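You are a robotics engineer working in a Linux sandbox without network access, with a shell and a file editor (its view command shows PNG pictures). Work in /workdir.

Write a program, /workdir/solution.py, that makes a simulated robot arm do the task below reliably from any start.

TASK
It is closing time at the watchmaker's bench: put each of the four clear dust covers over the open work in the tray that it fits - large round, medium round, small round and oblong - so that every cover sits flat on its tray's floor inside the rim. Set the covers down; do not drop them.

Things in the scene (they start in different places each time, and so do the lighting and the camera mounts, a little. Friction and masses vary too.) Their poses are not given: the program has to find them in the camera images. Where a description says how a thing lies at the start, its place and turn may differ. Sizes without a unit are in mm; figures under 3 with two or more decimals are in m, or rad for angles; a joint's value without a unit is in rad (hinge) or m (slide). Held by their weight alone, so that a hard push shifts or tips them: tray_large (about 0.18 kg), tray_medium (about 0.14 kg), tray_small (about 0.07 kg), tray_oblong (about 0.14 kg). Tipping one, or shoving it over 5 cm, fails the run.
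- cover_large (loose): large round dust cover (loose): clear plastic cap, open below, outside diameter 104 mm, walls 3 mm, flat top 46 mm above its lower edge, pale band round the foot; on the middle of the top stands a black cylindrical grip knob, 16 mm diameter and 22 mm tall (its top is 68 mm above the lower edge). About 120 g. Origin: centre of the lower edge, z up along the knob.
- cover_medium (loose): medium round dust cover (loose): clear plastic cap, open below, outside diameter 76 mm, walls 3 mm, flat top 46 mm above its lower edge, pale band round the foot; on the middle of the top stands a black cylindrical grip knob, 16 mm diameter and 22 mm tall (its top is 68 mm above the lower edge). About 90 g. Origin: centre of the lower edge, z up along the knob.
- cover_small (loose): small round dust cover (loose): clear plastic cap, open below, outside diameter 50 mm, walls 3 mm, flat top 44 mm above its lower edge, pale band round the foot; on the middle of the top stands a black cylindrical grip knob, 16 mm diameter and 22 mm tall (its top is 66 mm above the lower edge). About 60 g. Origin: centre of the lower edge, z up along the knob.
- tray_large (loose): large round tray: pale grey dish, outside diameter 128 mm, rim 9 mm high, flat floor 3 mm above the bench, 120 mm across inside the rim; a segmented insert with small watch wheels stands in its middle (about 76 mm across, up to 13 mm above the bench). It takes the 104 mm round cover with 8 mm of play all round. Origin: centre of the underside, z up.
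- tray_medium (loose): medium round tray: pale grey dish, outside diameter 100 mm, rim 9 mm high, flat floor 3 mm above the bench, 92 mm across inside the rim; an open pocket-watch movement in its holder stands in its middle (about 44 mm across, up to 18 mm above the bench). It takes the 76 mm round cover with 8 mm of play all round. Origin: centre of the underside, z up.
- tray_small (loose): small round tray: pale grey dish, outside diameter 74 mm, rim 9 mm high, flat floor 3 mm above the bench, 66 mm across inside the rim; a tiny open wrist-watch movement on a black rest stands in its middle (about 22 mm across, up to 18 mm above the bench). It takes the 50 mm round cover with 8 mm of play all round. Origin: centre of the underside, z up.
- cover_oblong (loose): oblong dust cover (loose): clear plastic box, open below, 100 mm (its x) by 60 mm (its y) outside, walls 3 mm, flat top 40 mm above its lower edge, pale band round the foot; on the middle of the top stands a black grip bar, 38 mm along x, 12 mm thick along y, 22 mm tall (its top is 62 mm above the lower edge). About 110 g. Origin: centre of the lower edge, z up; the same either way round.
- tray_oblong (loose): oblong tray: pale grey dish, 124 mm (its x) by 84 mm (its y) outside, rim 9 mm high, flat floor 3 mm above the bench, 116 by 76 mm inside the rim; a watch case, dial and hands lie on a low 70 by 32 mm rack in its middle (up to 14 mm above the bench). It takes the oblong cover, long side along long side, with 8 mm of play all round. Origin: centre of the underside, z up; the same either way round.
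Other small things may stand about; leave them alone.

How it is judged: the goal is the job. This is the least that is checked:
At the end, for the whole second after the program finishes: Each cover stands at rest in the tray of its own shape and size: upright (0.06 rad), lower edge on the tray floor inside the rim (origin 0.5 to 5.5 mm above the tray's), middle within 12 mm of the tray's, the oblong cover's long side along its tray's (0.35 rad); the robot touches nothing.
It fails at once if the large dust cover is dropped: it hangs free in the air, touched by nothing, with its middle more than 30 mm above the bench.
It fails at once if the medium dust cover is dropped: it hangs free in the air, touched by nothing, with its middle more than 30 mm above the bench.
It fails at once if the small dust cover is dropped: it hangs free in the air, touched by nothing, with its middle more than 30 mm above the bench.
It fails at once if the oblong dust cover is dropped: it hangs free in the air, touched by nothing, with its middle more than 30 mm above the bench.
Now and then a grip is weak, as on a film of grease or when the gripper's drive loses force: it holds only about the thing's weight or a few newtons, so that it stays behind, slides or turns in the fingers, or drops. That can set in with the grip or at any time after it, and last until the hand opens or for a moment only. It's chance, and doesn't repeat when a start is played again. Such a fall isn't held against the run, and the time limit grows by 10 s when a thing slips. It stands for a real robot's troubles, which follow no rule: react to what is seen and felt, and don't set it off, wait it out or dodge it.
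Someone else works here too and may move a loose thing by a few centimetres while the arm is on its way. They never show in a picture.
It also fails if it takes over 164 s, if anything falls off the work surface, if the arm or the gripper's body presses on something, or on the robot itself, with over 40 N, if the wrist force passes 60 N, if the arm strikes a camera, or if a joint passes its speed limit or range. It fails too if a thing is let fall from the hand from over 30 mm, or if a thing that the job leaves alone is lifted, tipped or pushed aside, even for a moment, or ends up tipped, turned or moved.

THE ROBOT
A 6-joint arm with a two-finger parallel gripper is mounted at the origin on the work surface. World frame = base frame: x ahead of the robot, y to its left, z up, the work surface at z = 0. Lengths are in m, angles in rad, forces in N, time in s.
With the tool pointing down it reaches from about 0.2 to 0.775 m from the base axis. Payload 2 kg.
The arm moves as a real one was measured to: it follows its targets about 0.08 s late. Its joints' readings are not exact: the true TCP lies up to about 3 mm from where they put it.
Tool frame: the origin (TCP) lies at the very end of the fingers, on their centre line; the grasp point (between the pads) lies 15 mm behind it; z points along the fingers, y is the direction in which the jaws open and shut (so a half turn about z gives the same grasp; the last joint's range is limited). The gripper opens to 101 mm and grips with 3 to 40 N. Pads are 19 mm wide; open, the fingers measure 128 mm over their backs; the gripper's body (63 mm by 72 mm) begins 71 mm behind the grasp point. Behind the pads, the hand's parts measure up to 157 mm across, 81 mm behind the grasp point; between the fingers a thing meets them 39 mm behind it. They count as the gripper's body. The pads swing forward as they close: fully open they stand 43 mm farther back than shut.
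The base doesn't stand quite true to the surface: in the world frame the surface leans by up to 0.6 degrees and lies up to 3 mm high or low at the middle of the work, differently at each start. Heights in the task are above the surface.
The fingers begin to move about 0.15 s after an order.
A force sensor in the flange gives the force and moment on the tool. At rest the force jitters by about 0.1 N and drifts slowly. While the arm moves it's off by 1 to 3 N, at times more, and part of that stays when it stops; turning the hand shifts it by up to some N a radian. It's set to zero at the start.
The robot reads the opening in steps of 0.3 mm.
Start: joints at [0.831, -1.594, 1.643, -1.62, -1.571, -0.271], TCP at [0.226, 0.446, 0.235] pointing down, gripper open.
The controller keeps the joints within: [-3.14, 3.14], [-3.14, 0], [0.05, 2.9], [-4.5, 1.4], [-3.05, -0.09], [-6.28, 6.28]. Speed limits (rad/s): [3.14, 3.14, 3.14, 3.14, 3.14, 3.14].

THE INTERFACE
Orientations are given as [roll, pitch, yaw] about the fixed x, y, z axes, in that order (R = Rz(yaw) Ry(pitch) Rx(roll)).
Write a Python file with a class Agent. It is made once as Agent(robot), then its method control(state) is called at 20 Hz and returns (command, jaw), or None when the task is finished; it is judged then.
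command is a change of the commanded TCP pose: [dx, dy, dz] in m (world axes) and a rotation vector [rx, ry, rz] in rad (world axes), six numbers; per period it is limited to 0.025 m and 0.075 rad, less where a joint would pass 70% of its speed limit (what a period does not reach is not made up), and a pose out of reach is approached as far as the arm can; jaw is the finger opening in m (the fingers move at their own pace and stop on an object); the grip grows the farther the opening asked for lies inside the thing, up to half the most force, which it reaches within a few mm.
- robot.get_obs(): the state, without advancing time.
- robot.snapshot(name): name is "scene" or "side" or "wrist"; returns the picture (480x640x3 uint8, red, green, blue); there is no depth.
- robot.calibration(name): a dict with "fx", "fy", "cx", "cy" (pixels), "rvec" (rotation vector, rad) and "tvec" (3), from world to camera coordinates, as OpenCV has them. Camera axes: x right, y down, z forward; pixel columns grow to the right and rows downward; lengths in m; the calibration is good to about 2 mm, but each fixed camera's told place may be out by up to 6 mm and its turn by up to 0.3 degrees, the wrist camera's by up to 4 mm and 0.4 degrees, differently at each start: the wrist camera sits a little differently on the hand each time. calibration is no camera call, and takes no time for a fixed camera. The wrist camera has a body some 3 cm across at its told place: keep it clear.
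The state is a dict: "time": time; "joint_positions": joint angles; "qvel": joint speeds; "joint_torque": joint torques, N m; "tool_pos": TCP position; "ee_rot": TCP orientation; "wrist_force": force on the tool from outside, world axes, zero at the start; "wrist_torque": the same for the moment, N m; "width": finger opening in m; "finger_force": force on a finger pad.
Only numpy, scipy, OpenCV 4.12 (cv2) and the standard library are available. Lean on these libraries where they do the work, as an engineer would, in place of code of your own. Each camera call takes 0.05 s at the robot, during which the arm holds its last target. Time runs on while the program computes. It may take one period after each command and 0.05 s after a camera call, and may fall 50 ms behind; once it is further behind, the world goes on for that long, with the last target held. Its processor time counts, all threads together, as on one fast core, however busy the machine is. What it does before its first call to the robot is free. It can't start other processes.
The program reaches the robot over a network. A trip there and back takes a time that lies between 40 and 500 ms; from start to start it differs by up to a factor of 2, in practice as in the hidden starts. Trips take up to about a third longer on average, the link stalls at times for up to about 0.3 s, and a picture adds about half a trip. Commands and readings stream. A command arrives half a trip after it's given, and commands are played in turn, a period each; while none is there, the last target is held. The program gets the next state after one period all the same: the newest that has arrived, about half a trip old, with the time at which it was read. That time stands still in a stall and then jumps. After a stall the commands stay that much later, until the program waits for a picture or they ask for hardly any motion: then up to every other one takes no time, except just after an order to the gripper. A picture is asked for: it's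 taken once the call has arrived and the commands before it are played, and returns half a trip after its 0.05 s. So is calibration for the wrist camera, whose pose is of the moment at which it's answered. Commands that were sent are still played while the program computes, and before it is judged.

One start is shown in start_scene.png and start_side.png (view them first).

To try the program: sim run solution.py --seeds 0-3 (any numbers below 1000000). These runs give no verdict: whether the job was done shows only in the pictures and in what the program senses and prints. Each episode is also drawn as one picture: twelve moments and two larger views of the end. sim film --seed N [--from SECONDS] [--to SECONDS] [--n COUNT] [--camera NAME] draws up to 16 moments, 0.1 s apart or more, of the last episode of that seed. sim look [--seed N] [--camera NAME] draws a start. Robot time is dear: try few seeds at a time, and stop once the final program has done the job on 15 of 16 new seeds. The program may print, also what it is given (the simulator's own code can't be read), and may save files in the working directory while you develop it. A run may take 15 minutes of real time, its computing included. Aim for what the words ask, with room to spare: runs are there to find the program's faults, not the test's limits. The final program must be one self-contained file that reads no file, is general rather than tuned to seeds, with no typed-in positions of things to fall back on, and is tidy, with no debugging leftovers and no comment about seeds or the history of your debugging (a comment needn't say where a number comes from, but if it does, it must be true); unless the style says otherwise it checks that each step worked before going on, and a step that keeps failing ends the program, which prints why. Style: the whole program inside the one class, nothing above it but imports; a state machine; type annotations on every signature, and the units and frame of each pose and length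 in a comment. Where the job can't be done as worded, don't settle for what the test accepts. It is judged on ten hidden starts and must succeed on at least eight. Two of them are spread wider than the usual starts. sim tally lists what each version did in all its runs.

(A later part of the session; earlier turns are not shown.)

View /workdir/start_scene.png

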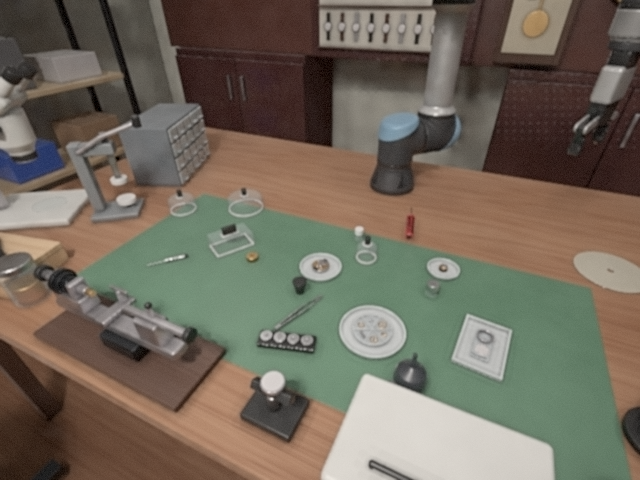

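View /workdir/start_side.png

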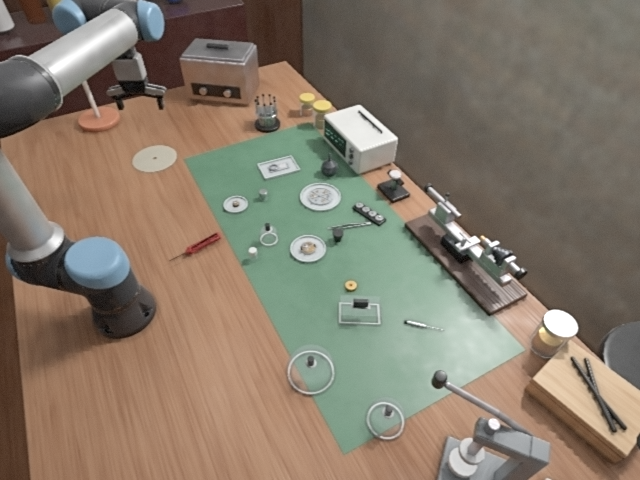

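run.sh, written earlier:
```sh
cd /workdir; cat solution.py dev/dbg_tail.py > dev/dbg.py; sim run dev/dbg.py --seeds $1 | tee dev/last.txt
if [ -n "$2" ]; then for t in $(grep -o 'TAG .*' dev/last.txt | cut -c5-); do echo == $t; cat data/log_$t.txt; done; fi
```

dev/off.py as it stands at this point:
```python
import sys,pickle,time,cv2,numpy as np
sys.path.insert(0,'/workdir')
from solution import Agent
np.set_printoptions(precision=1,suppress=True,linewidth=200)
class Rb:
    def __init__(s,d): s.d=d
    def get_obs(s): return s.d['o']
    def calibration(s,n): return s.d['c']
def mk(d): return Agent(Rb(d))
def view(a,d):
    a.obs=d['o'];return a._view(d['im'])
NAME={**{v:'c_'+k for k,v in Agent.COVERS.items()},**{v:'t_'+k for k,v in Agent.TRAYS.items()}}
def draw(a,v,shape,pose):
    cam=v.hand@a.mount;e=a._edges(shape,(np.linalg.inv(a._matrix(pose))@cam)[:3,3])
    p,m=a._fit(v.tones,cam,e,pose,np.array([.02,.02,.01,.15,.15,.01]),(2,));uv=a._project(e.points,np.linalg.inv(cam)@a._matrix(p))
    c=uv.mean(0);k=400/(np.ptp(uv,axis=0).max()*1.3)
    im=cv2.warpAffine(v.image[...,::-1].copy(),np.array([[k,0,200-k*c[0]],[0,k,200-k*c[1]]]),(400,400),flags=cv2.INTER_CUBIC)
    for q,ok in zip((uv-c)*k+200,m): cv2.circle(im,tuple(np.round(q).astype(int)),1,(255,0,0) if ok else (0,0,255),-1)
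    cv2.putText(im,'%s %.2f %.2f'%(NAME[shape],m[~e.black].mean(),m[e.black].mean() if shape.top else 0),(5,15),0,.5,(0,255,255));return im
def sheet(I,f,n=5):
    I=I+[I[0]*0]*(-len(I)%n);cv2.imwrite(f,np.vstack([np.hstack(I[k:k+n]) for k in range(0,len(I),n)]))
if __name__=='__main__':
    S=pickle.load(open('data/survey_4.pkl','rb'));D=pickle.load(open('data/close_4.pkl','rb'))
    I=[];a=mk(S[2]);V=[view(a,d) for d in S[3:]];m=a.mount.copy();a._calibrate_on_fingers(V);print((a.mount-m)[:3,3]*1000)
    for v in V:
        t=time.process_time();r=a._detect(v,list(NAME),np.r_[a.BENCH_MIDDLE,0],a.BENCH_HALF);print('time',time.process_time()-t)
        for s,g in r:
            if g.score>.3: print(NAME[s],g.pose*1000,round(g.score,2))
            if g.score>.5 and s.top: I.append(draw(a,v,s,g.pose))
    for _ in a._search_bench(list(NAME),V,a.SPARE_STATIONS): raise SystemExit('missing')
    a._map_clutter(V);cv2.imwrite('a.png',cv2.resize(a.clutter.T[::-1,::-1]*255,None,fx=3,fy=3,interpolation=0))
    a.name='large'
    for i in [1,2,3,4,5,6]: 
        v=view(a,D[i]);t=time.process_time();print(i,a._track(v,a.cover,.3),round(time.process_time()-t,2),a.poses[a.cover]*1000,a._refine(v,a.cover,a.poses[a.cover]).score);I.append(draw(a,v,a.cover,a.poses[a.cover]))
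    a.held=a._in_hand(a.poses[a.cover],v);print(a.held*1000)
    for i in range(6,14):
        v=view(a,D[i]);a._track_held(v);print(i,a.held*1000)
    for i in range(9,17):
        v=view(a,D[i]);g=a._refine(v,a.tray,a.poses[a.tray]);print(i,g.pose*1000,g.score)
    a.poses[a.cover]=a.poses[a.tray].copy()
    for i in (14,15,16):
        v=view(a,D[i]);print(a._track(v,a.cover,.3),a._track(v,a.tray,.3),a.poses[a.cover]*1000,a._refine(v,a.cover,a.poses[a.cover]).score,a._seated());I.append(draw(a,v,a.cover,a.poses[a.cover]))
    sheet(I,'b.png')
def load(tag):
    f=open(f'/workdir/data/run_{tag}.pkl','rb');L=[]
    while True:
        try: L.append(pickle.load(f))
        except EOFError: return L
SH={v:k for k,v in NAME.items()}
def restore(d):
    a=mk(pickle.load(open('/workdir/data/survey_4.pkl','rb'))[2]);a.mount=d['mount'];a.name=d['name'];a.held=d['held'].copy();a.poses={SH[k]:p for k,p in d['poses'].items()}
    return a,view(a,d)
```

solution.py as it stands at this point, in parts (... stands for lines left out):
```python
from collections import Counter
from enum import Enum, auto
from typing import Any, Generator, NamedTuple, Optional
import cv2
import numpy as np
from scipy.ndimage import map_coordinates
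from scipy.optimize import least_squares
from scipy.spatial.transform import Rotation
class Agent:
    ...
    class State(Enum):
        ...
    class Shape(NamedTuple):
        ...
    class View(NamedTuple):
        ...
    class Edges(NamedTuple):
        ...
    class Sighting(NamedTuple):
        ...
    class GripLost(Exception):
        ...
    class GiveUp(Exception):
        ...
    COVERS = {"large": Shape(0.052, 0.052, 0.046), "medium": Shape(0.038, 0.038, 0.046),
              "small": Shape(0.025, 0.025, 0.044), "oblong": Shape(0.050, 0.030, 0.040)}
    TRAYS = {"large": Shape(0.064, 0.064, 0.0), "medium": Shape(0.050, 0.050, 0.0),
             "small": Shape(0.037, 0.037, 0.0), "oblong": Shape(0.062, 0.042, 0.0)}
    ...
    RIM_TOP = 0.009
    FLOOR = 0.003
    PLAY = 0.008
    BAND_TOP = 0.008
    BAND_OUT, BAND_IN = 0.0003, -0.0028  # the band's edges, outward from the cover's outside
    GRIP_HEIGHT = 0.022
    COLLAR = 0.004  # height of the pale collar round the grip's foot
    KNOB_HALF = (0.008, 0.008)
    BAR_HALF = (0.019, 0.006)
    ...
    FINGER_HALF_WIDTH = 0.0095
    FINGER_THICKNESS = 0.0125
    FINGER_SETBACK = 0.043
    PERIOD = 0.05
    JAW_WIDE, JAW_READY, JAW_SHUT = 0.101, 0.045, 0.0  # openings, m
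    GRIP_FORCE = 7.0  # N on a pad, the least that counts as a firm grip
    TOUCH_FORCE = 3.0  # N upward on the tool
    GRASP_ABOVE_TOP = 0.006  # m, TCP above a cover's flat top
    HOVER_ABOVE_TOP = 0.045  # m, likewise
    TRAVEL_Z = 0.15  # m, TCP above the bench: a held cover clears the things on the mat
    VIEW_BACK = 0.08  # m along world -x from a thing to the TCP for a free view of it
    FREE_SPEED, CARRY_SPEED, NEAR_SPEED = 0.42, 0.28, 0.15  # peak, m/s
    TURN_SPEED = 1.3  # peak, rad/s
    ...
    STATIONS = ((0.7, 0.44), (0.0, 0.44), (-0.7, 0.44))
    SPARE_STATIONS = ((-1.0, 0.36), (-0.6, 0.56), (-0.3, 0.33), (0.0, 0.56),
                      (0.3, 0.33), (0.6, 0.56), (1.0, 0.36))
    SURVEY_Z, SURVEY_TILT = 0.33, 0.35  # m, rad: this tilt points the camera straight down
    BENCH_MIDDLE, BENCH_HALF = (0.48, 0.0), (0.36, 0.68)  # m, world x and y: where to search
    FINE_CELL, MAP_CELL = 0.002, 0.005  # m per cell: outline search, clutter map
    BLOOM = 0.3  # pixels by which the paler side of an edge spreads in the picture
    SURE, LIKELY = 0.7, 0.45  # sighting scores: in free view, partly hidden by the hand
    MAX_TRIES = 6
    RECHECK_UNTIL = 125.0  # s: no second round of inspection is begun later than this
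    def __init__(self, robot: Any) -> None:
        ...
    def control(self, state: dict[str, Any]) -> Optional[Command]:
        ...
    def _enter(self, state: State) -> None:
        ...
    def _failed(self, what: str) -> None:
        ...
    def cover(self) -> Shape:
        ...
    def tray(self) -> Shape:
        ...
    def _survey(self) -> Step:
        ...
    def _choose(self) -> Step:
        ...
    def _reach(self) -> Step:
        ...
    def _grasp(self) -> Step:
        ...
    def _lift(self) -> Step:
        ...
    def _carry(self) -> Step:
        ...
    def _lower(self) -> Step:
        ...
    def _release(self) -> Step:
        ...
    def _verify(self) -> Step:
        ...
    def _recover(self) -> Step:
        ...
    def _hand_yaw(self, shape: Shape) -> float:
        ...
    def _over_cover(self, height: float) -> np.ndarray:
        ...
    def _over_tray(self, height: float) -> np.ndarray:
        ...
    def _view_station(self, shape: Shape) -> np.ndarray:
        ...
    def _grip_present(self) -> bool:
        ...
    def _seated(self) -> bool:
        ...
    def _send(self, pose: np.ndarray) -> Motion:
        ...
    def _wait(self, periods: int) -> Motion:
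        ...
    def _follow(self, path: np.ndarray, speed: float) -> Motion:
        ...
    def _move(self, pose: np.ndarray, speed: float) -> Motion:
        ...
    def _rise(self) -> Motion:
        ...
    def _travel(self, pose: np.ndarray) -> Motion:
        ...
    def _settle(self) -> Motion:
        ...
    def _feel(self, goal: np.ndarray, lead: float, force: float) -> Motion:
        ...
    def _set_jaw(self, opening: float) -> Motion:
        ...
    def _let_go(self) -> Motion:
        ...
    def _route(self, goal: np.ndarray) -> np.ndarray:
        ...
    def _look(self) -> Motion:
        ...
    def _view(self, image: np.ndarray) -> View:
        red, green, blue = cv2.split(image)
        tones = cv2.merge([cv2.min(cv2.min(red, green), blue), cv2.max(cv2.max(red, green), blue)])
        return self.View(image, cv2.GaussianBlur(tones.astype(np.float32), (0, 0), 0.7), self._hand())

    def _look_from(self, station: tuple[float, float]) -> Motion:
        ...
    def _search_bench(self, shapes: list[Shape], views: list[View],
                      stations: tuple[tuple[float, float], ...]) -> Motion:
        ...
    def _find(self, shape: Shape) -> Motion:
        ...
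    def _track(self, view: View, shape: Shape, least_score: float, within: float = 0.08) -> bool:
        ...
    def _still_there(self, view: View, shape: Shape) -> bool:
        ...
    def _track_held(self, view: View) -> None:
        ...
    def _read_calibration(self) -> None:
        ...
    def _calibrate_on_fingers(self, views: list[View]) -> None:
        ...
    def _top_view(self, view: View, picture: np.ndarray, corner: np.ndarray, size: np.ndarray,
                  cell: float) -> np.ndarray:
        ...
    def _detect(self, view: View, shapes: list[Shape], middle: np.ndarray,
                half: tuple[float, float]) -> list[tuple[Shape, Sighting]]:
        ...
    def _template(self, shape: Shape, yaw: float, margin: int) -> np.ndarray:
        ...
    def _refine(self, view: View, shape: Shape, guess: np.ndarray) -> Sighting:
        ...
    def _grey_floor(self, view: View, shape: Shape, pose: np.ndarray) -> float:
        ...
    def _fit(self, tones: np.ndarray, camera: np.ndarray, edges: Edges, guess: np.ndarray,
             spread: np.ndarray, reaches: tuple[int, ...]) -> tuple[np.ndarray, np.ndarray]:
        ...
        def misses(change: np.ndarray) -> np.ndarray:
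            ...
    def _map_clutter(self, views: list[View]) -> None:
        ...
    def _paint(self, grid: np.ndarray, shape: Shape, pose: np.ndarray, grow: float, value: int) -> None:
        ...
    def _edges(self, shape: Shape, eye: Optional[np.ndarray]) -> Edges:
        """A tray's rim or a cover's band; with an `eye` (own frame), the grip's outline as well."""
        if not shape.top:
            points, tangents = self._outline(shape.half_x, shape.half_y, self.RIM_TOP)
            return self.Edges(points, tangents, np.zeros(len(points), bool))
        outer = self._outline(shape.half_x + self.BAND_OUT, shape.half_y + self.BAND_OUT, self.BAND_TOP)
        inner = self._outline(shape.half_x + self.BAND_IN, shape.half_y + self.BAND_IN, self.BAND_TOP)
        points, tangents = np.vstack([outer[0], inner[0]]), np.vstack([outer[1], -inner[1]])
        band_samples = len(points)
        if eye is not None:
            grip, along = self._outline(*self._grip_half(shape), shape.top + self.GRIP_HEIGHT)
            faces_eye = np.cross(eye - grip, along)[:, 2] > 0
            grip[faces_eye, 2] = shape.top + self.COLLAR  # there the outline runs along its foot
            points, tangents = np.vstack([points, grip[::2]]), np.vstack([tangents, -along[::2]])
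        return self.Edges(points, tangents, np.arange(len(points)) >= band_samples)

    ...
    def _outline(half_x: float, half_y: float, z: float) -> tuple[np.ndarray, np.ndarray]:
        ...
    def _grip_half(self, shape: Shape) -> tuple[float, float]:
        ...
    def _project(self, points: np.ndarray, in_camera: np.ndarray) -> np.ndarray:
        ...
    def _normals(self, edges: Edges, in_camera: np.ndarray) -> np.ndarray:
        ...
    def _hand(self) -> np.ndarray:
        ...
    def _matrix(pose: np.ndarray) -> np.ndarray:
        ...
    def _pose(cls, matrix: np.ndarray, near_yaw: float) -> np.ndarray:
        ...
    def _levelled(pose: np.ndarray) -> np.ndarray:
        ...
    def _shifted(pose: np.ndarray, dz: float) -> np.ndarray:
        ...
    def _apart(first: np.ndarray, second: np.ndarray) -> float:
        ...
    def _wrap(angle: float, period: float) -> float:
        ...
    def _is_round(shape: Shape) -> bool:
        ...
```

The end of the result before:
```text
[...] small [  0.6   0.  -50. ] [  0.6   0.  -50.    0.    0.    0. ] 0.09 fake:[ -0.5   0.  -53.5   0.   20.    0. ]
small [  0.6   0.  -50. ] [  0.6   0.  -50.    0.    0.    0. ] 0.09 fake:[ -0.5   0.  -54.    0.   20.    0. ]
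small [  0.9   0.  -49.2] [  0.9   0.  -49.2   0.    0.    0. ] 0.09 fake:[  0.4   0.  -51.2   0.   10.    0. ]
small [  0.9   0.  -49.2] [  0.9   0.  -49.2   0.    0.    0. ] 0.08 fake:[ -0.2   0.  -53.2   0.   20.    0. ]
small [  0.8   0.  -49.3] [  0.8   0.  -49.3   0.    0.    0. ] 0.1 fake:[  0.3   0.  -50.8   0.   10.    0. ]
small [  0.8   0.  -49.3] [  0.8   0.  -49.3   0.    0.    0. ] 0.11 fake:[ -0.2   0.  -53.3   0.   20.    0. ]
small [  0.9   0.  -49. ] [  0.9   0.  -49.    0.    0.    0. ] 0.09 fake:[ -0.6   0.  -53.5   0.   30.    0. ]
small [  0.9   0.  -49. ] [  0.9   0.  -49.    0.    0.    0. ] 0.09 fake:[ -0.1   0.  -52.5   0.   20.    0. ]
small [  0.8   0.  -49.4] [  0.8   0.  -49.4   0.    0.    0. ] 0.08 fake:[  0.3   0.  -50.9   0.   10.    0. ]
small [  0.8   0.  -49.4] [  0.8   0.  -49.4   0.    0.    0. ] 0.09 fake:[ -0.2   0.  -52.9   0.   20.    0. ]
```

```bash
cd /workdir; time bash dev/run.sh 10-15; for t in $(grep -o 'TAG .*' dev/last.txt | cut -c5-); do echo == $t; grep -E 'SEATED|touch|!!|  ff|mount|LIFT|False' data/log_$t.txt; done
```

```text
seed 10: ran (114.29 s, 2.82 s of it while the program computed)
  peaks (forces smoothed over 0.04 s; joint_speed as a share of its limit): {'wrist_N': 15.85, 'joint_speed': 0.53}
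  printed:
    TAG 509cb2
    All four covers were seen seated in their trays.
seed 11: ran (88.95 s, 3.06 s of it while the program computed)
  peaks (forces smoothed over 0.04 s; joint_speed as a share of its limit): {'wrist_N': 3.94, 'joint_speed': 0.37}
  printed:
    TAG 992b6a
    29.9 s, oblong: cover did not come down on the tray's floor
    41.5 s, oblong: cover did not come down on the tray's floor
    52.8 s, oblong: cover did not come down on the tray's floor
    64.7 s, oblong: cover did not come down on the tray's floor
    76.0 s, oblong: cover did not come down on the tray's floor
    Stopped in LOWER: oblong: cover did not come down on the tray's floor, 6 times
seed 12: ran (110.22 s, 3.0 s of it while the program computed)
  peaks (forces smoothed over 0.04 s; joint_speed as a share of its limit): {'wrist_N': 15.56, 'joint_speed': 0.59}
  printed:
    TAG fb5a8d
    All four covers were seen seated in their trays.
seed 13: ran (104.2 s, 3.11 s of it while the program computed)
  peaks (forces smoothed over 0.04 s; joint_speed as a share of its limit): {'wrist_N': 13.66, 'joint_speed': 0.54}; upsets: ['cover_large was moved 32 mm at 9.1 s']
  printed:
    TAG 09910f
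    11.0 s, large: cover has moved
    All four covers were seen seated in their trays.
seed 14: ran (102.87 s, 3.14 s of it while the program computed)
  peaks (forces smoothed over 0.04 s; joint_speed as a share of its limit): {'wrist_N': 15.6, 'joint_speed': 0.38}
  printed:
    TAG f83583
    All four covers were seen seated in their trays.
seed 15: ran (100.34 s, 2.52 s of it while the program computed)
  peaks (forces smoothed over 0.04 s; joint_speed as a share of its limit): {'wrist_N': 13.03, 'joint_speed': 0.37}
  printed:
    TAG aa1219
    All four covers were seen seated in their trays.
seed 10 drawn, picture: /workdir/pics/film_14_10.png
seed 11 drawn, picture: /workdir/pics/film_14_11.png
seed 12 drawn, picture: /workdir/pics/film_14_12.png
seed 13 drawn, picture: /workdir/pics/film_14_13.png
seed 14 drawn, picture: /workdir/pics/film_14_14.png
seed 15 drawn, picture: /workdir/pics/film_14_15.png
6 run
== 509cb2
   6.0 mount [ 3.5 -2.4  0.1]
  16.2 LIFT medium ff 17.8
  28.2   touch at -0.8
  32.0   SEATED True [ 0.1  0.5  0.3  6.4  7.3 -0. ]
  39.8 LIFT small ff 17.3
  52.4   touch at -2.0
  56.2   SEATED True [ 0.7  0.6 -1.1  7.   4.9 -0. ]
  63.3 LIFT large ff 17.0
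  76.4   touch at -0.4
  80.4   SEATED True [-0.3  0.9  1.4  7.4  8.5 -0. ]
  88.9 LIFT oblong ff 18.8
 101.4   touch at -2.5
 105.6   SEATED True [ 0.2  0.5 -0.4  9.6  6.6  2.1]
 107.6   SEATED True [0.1 0.5 0.2 6.8 6.9 0. ]
 109.3   SEATED True [-0.3  0.8  1.5  6.   9.2  0. ]
 112.8   SEATED True [ 0.7  0.6 -1.   8.   5.3  0. ]
== 992b6a
   5.7 mount [ 4.2  1.3 -0.6]
  15.1 LIFT oblong ff 18.3
  29.9 !! cover did not come down on the tray's floor
  41.5 !! cover did not come down on the tray's floor
  52.8 !! cover did not come down on the tray's floor
  64.7 !! cover did not come down on the tray's floor
  76.0 !! cover did not come down on the tray's floor
  87.4 !! cover did not come down on the tray's floor
== fb5a8d
   5.8 mount [-0.6 -0.1 -4.3]
  15.7 LIFT small ff 17.5
  27.9   touch at -1.2
  31.9   SEATED True [ 0.3 -0.5 -1.2 -3.8 -6.6  0. ]
  39.9 LIFT oblong ff 18.2
  52.0   touch at -0.9
  56.2   SEATED True [ 0.7 -0.4 -0.2 -2.7 -5.6  0.5]
  63.6 LIFT large ff 17.5
  75.1   touch at -0.6
  79.0   SEATED True [-0.2 -0.3  1.1 -1.8 -5.3  0. ]
  86.4 LIFT medium ff 17.7
  99.3   touch at -0.5
 103.2   SEATED True [ 0.2 -0.3 -0.1 -3.2 -6.7  0. ]
 104.8   SEATED True [ 0.3 -0.6 -1.5 -3.5 -6.4  0. ]
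 106.5   SEATED True [ 0.7 -0.4 -0.  -2.1 -5.4  0.3]
 108.7   SEATED True [-0.2 -0.3  1.1 -1.8 -5.6  0. ]
== 09910f
   5.5 mount [ 0.7  2.7 -3.6]
  11.0 !! cover has moved
  17.6 LIFT large ff 17.2
  29.8   touch at -0.8
  33.5   SEATED True [ 0.5 -0.4  1.1  0.5  1.7  0. ]
  40.5 LIFT oblong ff 18.7
  51.2   touch at -1.8
  55.0   SEATED True [ 0.4 -0.5 -0.2  0.4 -0.2  2.3]
  61.9 LIFT medium ff 17.2
  72.2   touch at -0.6
  76.0   SEATED True [ 0.6 -0.6  0.1  0.8  1.   0. ]
  83.1 LIFT small ff 17.5
  94.1   touch at -1.6
  97.7   SEATED True [ 0.5 -0.7 -1.6 -1.   1.8 -0. ]
  99.5   SEATED True [ 0.6 -0.6 -0.1  1.1  0.7 -0. ]
 101.0   SEATED True [ 0.4 -0.5 -0.2  1.8  0.2  2.9]
 102.7   SEATED True [ 0.5 -0.4  1.   0.3  1.  -0. ]
== f83583
   5.4 mount [ 2.7  0.8 -2.5]
  15.0 LIFT large ff 17.9
  25.4   touch at -0.7
  29.2   SEATED True [-0.1 -0.4  1.2 -2.6 -6.4 -0. ]
  36.3 LIFT small ff 17.2
  47.2   touch at -1.9
  51.0   SEATED True [ 0.3 -0.6 -1.7 -1.9 -7.7  0. ]
  58.1 LIFT oblong ff 18.0
  70.1   touch at -2.0
  73.8   SEATED True [ 0.8 -0.3 -1.   0.4 -4.6  0.8]
  81.6 LIFT medium ff 17.8
  92.0   touch at -0.2
  95.5   SEATED True [ 0.2 -0.4  0.2 -0.6 -8.6 -0. ]
  97.9   SEATED True [ 0.2 -0.6 -1.6 -2.1 -7.2 -0. ]
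  99.8   SEATED True [ 0.8 -0.3 -0.9  0.3 -4.2  0.8]
 101.4   SEATED True [-0.1 -0.4  1.2 -1.1 -6.8  0. ]
== aa1219
   5.5 mount [ 0.1 -3.6 -4.2]
  14.6 LIFT large ff 17.1
  25.4   touch at 0.1
  29.2   SEATED True [-0.4  0.3  1.2  9.7  2.7  0. ]
  35.8 LIFT small ff 17.1
  45.9   touch at -1.3
  49.6   SEATED True [-0.5  0.3 -0.9  8.5  1.9  0. ]
  56.2 LIFT medium ff 17.2
  67.1   touch at -0.1
  70.6   SEATED True [-0.4  0.3  0.2 10.6  2.4 -0. ]
  77.8 LIFT oblong ff 18.6
  89.1   touch at -2.0
  92.7   SEATED True [-0.1  0.7 -0.2 11.1  5.4  1.8]
  95.7   SEATED True [-0.5  0.4  1.1  9.6  3.1  0. ]
  97.3   SEATED True [-0.4  0.3  0.3 10.2  3.  -0. ]
  98.9   SEATED True [-0.4  0.3 -0.9  9.2  1.8 -0. ]

real	4m40.212s
user	0m0.046s
sys	0m0.004s
```

```bash
cd /workdir; head -40 data/log_992b6a.txt; cat > dev/seq.py <<'E'
from off import *
L=load(sys.argv[1]);I=[]
for k in map(int,sys.argv[2:]):
    d=L[k];im=d['im'][...,::-1].copy();cv2.putText(im,'%d %s %s %.1f'%(k,d['state'],d['name'],d['o']['time']),(5,470),0,.6,(0,255,255));I.append(im)
    print(k,d['state'],d['o']['tool_pos']*1e3,d['o']['wrist_force'],d['o']['finger_force'],d['o']['width'])
sheet(I,'a.png',3)
E
python3 dev/seq.py 992b6a 3 4 5 6 7 8
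```

View /workdir/a.png

```text
   5.7 mount [ 4.2  1.3 -0.6]
   5.7    t_medium [459.4 522.6  -9.2  -0.1  -0.8   0. ]
   5.7    t_oblong [594.9 199.9  -2.4   1.9  -1.  358.2]
   5.7    c_medium [455.2 -14.8  -9.   -7.6   2.3   0. ]
   5.7    t_small [ 593.7 -194.3   -3.4    0.    -0.1   -0. ]
   5.7    c_oblong [ 447.5 -394.1   -7.    -3.1   11.  3079.7]
   5.7    t_large [ 455.9 -545.6   -2.8   -0.9   -0.5   -0. ]
   5.7    c_large [348.1 342.5  -9.1 -19.5  -6.4  -0. ]
   5.7    c_small [ 478.5 -214.5   -9.4  -11.2   13.1    0. ]
   5.7 CHOOSE large ff 0.0
   5.7 REACH oblong ff 0.0
  11.1   track c_oblong True [ 448.9 -393.    -4.6   -9.3   -0.7 3083.1] d [1.3 1.1 2.4] 0.84
  11.1 GRASP oblong ff 0.0
  14.4   track c_oblong True [ 449.1 -392.8   -4.2  -10.3   -4.  3083.6] d [0.2 0.2 0.4] 0.50
  15.1 LIFT oblong ff 18.3
  16.3   held [  0.2  -0.  -45.6   0.    0.    0. ] -> [  0.2   0.  -45.6   0.    0.    0. ]
  17.4 CARRY oblong ff 17.9
  21.1   held [  0.2   0.  -45.6   0.    0.    0. ] -> [  3.6   0.  -58.    0.  -60.    0. ]
  21.1   track t_oblong True [594.4 201.6  -4.4   0.1   0.1 361.7] d [-0.5  1.7 -2. ] 0.90
  21.1 LOWER oblong ff 17.9
  23.6   still True 0.79
  29.9 !! cover did not come down on the tray's floor
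  29.9 CARRY oblong ff 18.0
  32.6   held [  3.6   0.  -58.    0.  -60.    0. ] -> [  3.6   0.  -58.    0.  -60.    0. ]
  32.6   track t_oblong True [594.3 201.6  -4.3   0.1   0.2 360.6] d [-0.1  0.   0.1] 0.90
  32.6 LOWER oblong ff 17.9
  35.2   still True 0.79
  41.5 !! cover did not come down on the tray's floor
  41.5 CARRY oblong ff 18.0
  44.2   held [  3.6   0.  -58.    0.  -60.    0. ] -> [  3.6   0.  -58.    0.  -60.    0. ]
  44.2   track t_oblong True [594.4 201.6  -4.3   0.    0.  361. ] d [ 0. -0.  0.] 0.90
  44.2 LOWER oblong ff 17.9
  46.6   still True 0.79
  52.8 !! cover did not come down on the tray's floor
  52.8 CARRY oblong ff 18.0
  55.7   held [  3.6   0.  -58.    0.  -60.    0. ] -> [  3.6   0.  -58.    0.  -60.    0. ]
  55.7   track t_oblong True [594.4 201.6  -4.4   0.1   0.1 360.8] d [ 0. -0. -0.] 0.90
  55.7 LOWER oblong ff 17.9
  58.2   still True 0.79
  64.7 !! cover did not come down on the tray's floor
3 REACH [ 448.4 -393.8   78. ] [-1.   0.7  0.4] 0.0 0.044872
4 GRASP [ 448.8 -392.6   41.4] [-1.4  1.3  0.6] 0.0 0.044872
5 LIFT [ 448.8 -392.5   51.3] [-1.3  0.7 -1.2] 17.95217514038086 0.01136
6 CARRY [514.9 199.9 149.9] [-2.   0.6 -0.6] 17.94748216867447 0.01136
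7 LOWER [590.9 200.3  84.5] [-1.   0.2 -0.6] 17.954036593437195 0.01136
8 LOWER [590.9 200.3  46.5] [-1.3 -0.2 -0.1] 17.954404950141907 0.01136
```

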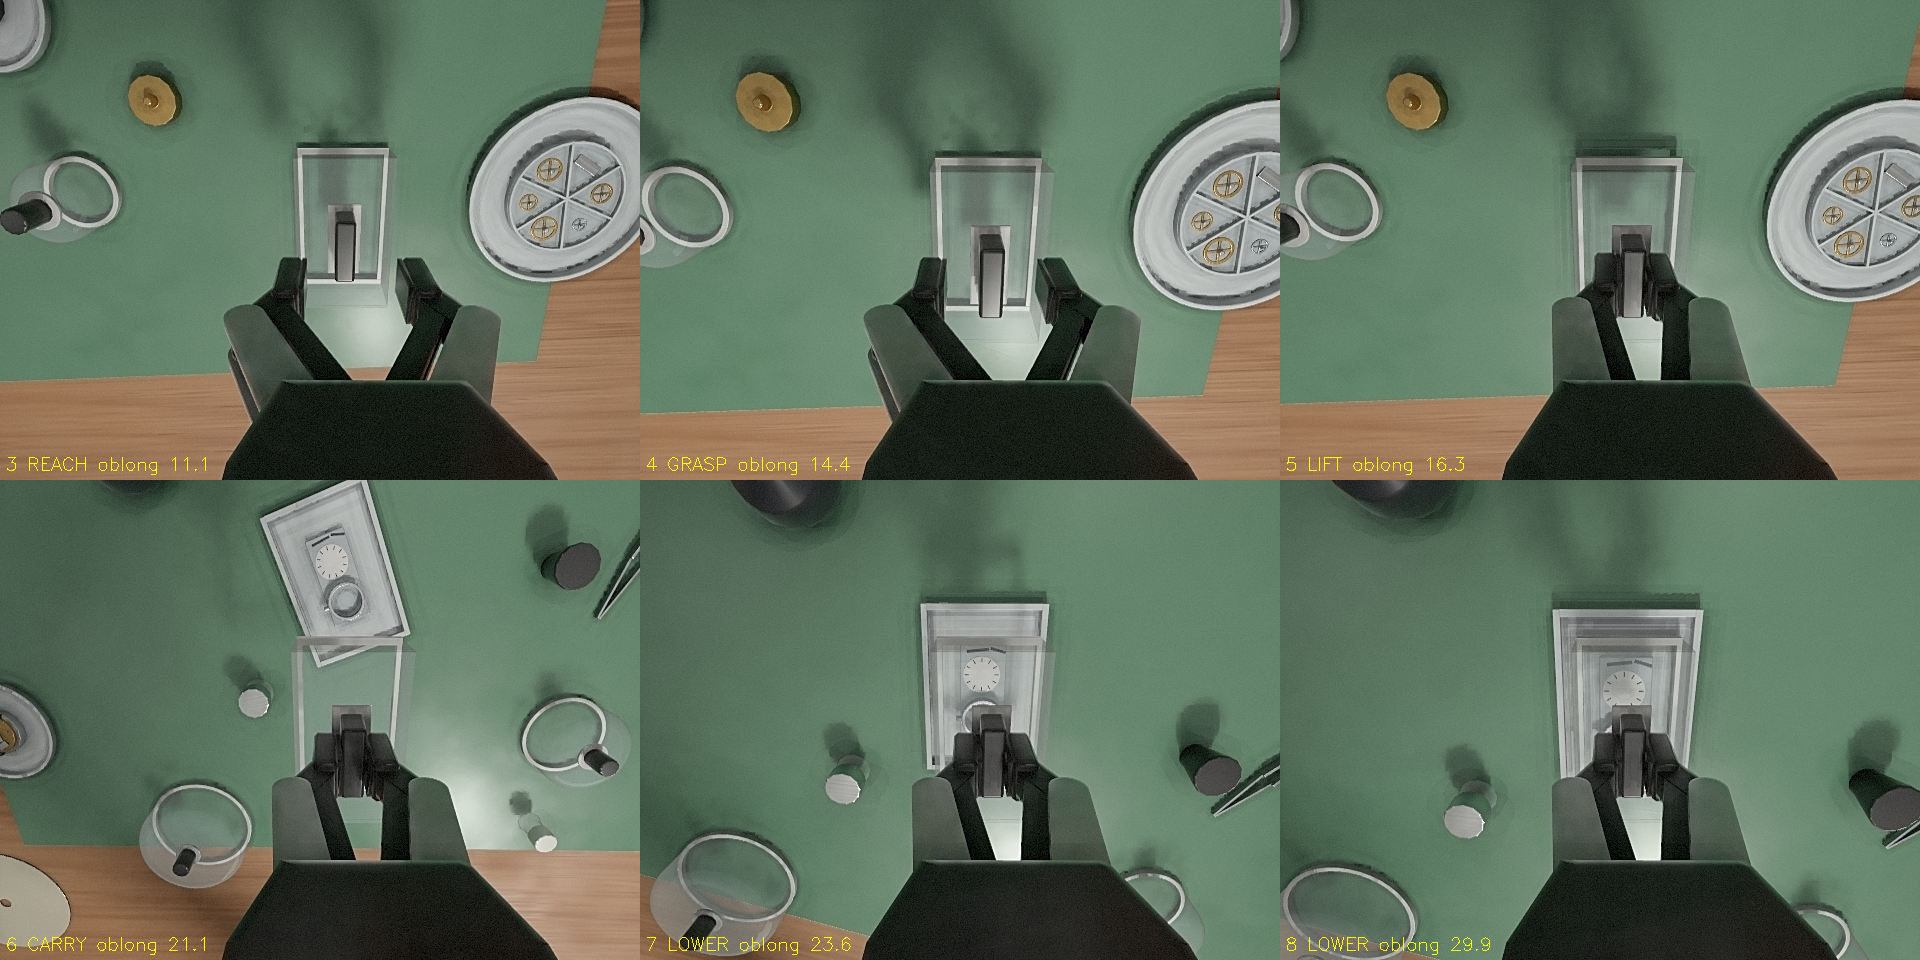

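```bash
cd /workdir; cat > dev/d2.py <<'E'
from off import *
I=[]
for tag in ['992b6a','699a6f','318c16','509cb2','fb5a8d']:
  for d in load(tag)[:60]:
    if d['name']=='oblong' and d['state']=='GRASP':
        a,v=restore(d);a._track(v,a.cover,.1);I.append(draw(a,v,a.cover,a.poses[a.cover]))
for tag in ['992b6a','699a6f','318c16','509cb2','fb5a8d']:
  L=load(tag);k=[i for i,d in enumerate(L) if d['name']=='oblong' and d['state']=='LIFT'][0]
  for d in L[k:k+2]:
        a,v=restore(d);e=a._edges(a.cover,None);uv=a._project(e.points,np.linalg.inv(a.mount)@a._matrix(L[k]['held']))
        im=cv2.resize(v.image[140:273,280:413,::-1],(400,400),interpolation=cv2.INTER_CUBIC)
        for q in (uv-[280,140])*400/133+1: cv2.circle(im,tuple(np.round(q).astype(int)),1,(255,0,0),-1)
        I.append(im)
sheet(I,'a.png')
E
python3 dev/d2.py
```

View /workdir/a.png

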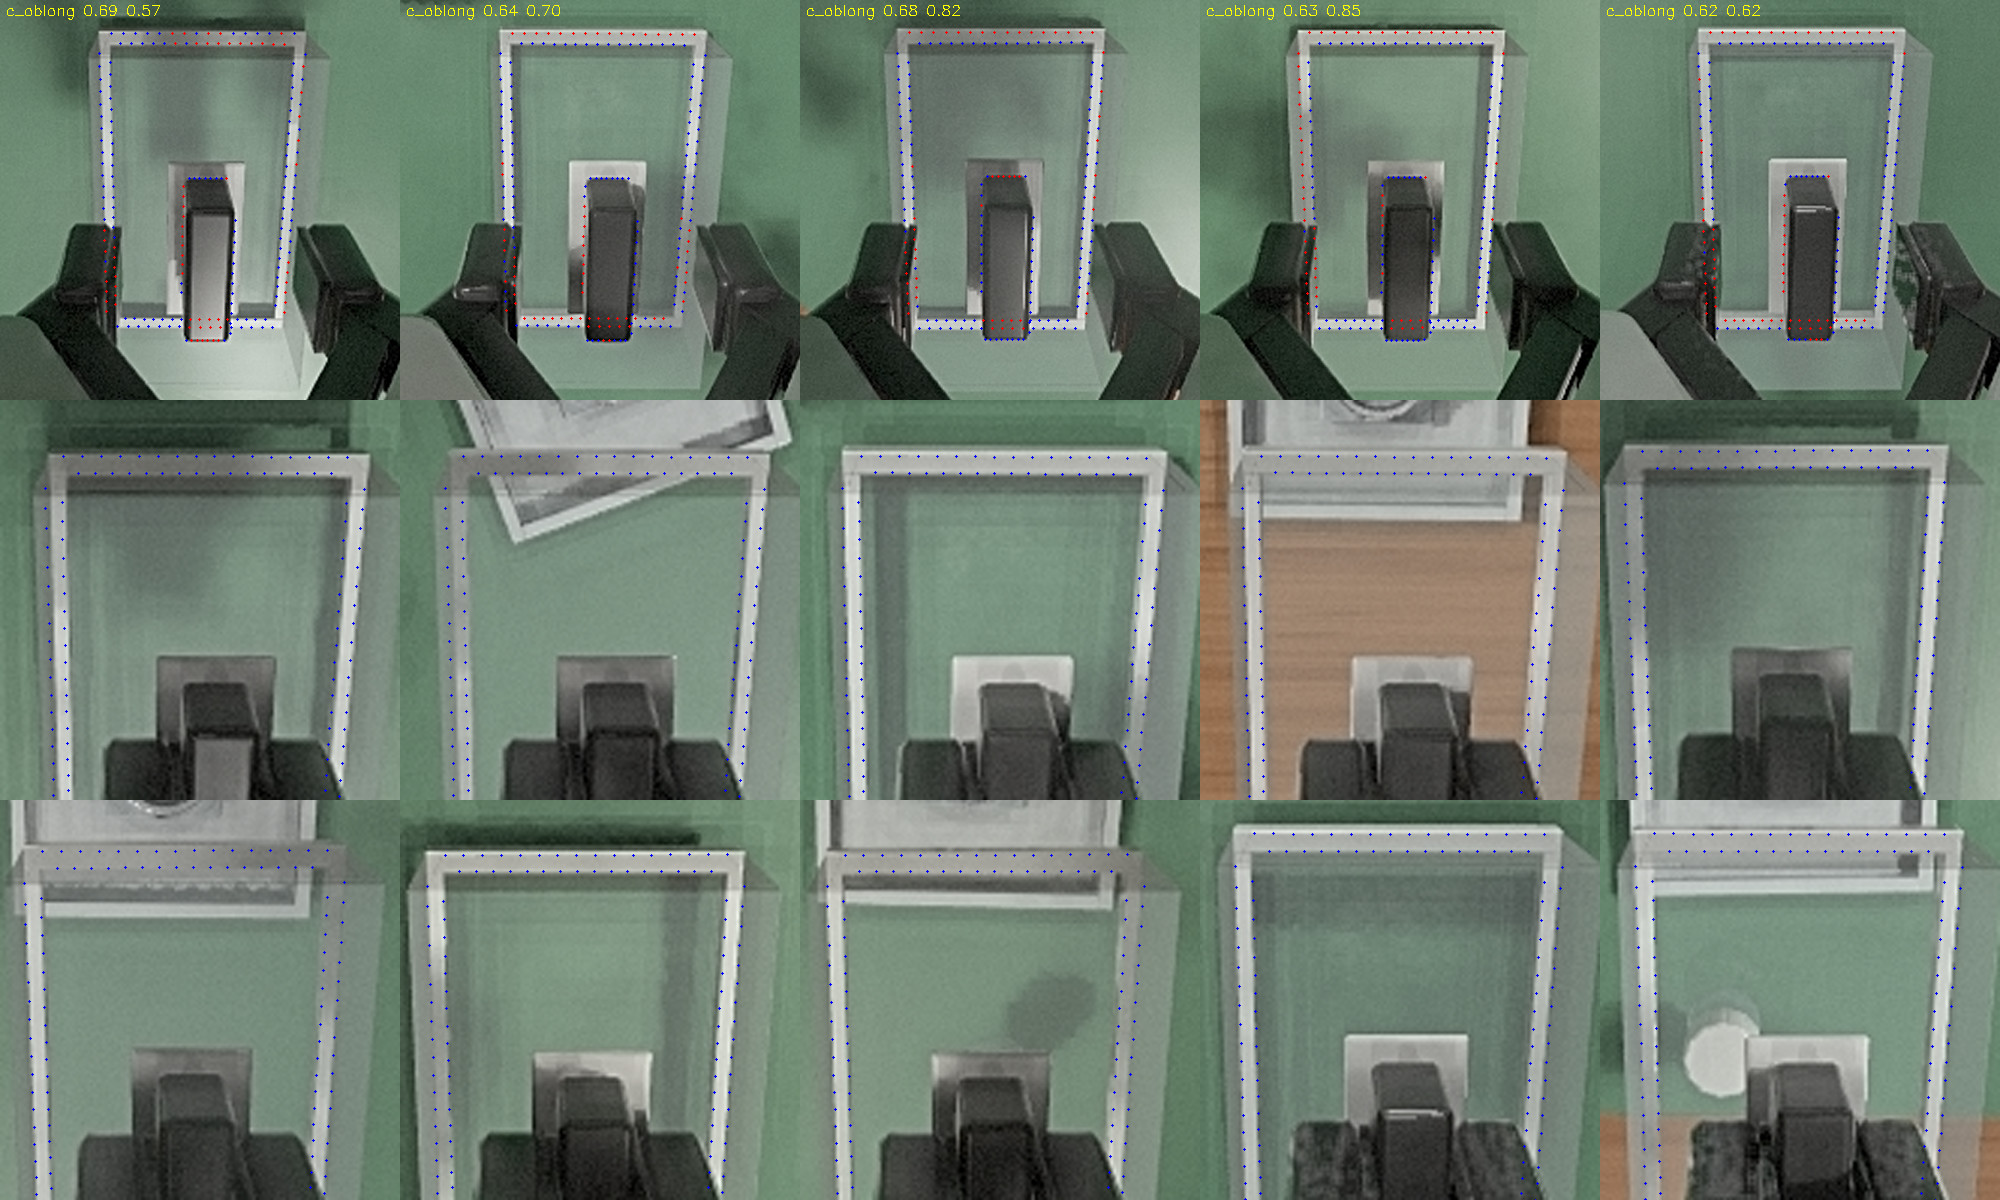

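```bash
cd /workdir; python3 - <<'E'
s=open('solution.py').read()
s=s.replace("""        tones = cv2.merge([cv2.min(cv2.min(red, green), blue), cv2.max(cv2.max(red, green), blue)])
        return self.View(image, cv2.GaussianBlur(tones.astype(np.float32), (0, 0), 0.7), self._hand())
""","""        least, most = cv2.min(cv2.min(red, green), blue), cv2.max(cv2.max(red, green), blue)
        pale = cv2.addWeighted(least, 1.0 + self.KK, most, -self.KK, 0.0)
        tones = np.maximum(cv2.merge([pale, most]), 1).astype(np.float32)
        return self.View(image, cv2.GaussianBlur(tones, (0, 0), 0.7), self._hand())
""")
s=s.replace("    BLOOM =","    KK=0.5; ZZ=0.002; TOL=0.55\n    BLOOM =").replace("< 0.55)","< self.TOL)")
s=s.replace("""        if eye is not None:
""","""        if eye is not None:
            points[:len(outer[0])][np.cross(eye - outer[0], outer[1])[:, 2] > 0, 2] = self.ZZ
""")
open('solution.py','w').write(s)
E
cat > dev/tune2.py <<'E'
from off import *
import glob,collections
A=[]
for tag in ['992b6a','699a6f','318c16','509cb2','fb5a8d','09910f','f83583','aa1219']:
    L=load(tag)
    for k,d in enumerate(L[:40]):
        if d['state'] in('GRASP','REACH','VERIFY') and k+1<len(L): A.append((d,L[k+1]['poses']))
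a0=mk(pickle.load(open('/workdir/data/survey_4.pkl','rb'))[2])
for KK,ZZ,o,i in [(0,.008,.0003,-.0028),(.5,.008,.0003,-.0028),(1,.008,.0003,-.0028),(.5,.004,.0003,-.0028),(.5,.001,.0003,-.0028),(.5,.004,.0005,-.003),(.5,.004,.0002,-.0031)]:
    Agent.KK=KK;Agent.ZZ=ZZ;Agent.BAND_OUT=o;Agent.BAND_IN=i
    S=collections.defaultdict(list);Z=collections.defaultdict(list)
    for d,P in A:
        a=a0;a.mount=d['mount'];v=view(a,d);g=a._refine(v,SH['c_'+d['name']],P['c_'+d['name']]);S[d['state'][0],d['name']].append(g.score)
        if d['state']=='VERIFY': Z[d['name']].append(g.pose[2]-a._refine(v,SH['t_'+d['name']],P['t_'+d['name']]).pose[2])
    print(KK,ZZ,o,i,' '.join('%s%s %.2f/%.2f'%(k[0],k[1][0],np.mean(x),min(x)) for k,x in sorted(S.items())),{k:round(float(np.mean(z))*1e3,1) for k,z in Z.items()})
E
python3 dev/tune2.py
```

```text
0 0.008 0.0003 -0.0028 Gl 0.80/0.78 Gm 0.80/0.77 Go 0.56/0.46 Gs 0.75/0.72 Rl 0.93/0.85 Rm 0.94/0.92 Ro 0.78/0.69 Rs 0.78/0.71 Vl 0.98/0.96 Vm 0.98/0.95 Vo 0.89/0.82 Vs 0.94/0.89 {'medium': 0.1, 'large': 1.2, 'oblong': -0.4, 'small': -1.7}
0.5 0.008 0.0003 -0.0028 Gl 0.80/0.77 Gm 0.81/0.77 Go 0.56/0.48 Gs 0.75/0.69 Rl 0.93/0.84 Rm 0.94/0.93 Ro 0.79/0.72 Rs 0.78/0.72 Vl 0.98/0.95 Vm 0.98/0.94 Vo 0.89/0.83 Vs 0.94/0.88 {'medium': 0.1, 'large': 1.1, 'oblong': -0.5, 'small': -1.7}
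1 0.008 0.0003 -0.0028 Gl 0.80/0.77 Gm 0.81/0.77 Go 0.57/0.48 Gs 0.75/0.71 Rl 0.93/0.87 Rm 0.94/0.93 Ro 0.78/0.66 Rs 0.78/0.72 Vl 0.98/0.95 Vm 0.98/0.94 Vo 0.90/0.83 Vs 0.94/0.89 {'medium': 0.1, 'large': 1.1, 'oblong': -0.4, 'small': -1.7}
0.5 0.004 0.0003 -0.0028 Gl 0.80/0.78 Gm 0.77/0.73 Go 0.63/0.53 Gs 0.65/0.60 Rl 0.93/0.84 Rm 0.93/0.90 Ro 0.83/0.73 Rs 0.72/0.65 Vl 0.98/0.95 Vm 0.98/0.94 Vo 0.89/0.83 Vs 0.94/0.88 {'medium': 0.1, 'large': 1.1, 'oblong': -0.5, 'small': -1.7}
0.5 0.001 0.0003 -0.0028 Gl 0.73/0.71 Gm 0.71/0.68 Go 0.64/0.54 Gs 0.60/0.55 Rl 0.89/0.73 Rm 0.85/0.82 Ro 0.84/0.74 Rs 0.65/0.59 Vl 0.98/0.95 Vm 0.98/0.94 Vo 0.89/0.83 Vs 0.94/0.88 {'medium': 0.1, 'large': 1.1, 'oblong': -0.5, 'small': -1.7}
0.5 0.004 0.0005 -0.003 Gl 0.70/0.68 Gm 0.67/0.63 Go 0.53/0.44 Gs 0.59/0.51 Rl 0.87/0.72 Rm 0.84/0.79 Ro 0.68/0.60 Rs 0.67/0.62 Vl 0.81/0.72 Vm 0.75/0.72 Vo 0.71/0.66 Vs 0.77/0.64 {'medium': -0.9, 'large': 0.7, 'oblong': -0.4, 'small': -3.0}
0.5 0.004 0.0002 -0.0031 Gl 0.77/0.74 Gm 0.73/0.69 Go 0.62/0.48 Gs 0.63/0.54 Rl 0.91/0.77 Rm 0.89/0.88 Ro 0.75/0.64 Rs 0.68/0.60 Vl 0.91/0.87 Vm 0.87/0.81 Vo 0.83/0.73 Vs 0.87/0.77 {'medium': 1.4, 'large': 2.2, 'oblong': 0.9, 'small': 0.2}
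```

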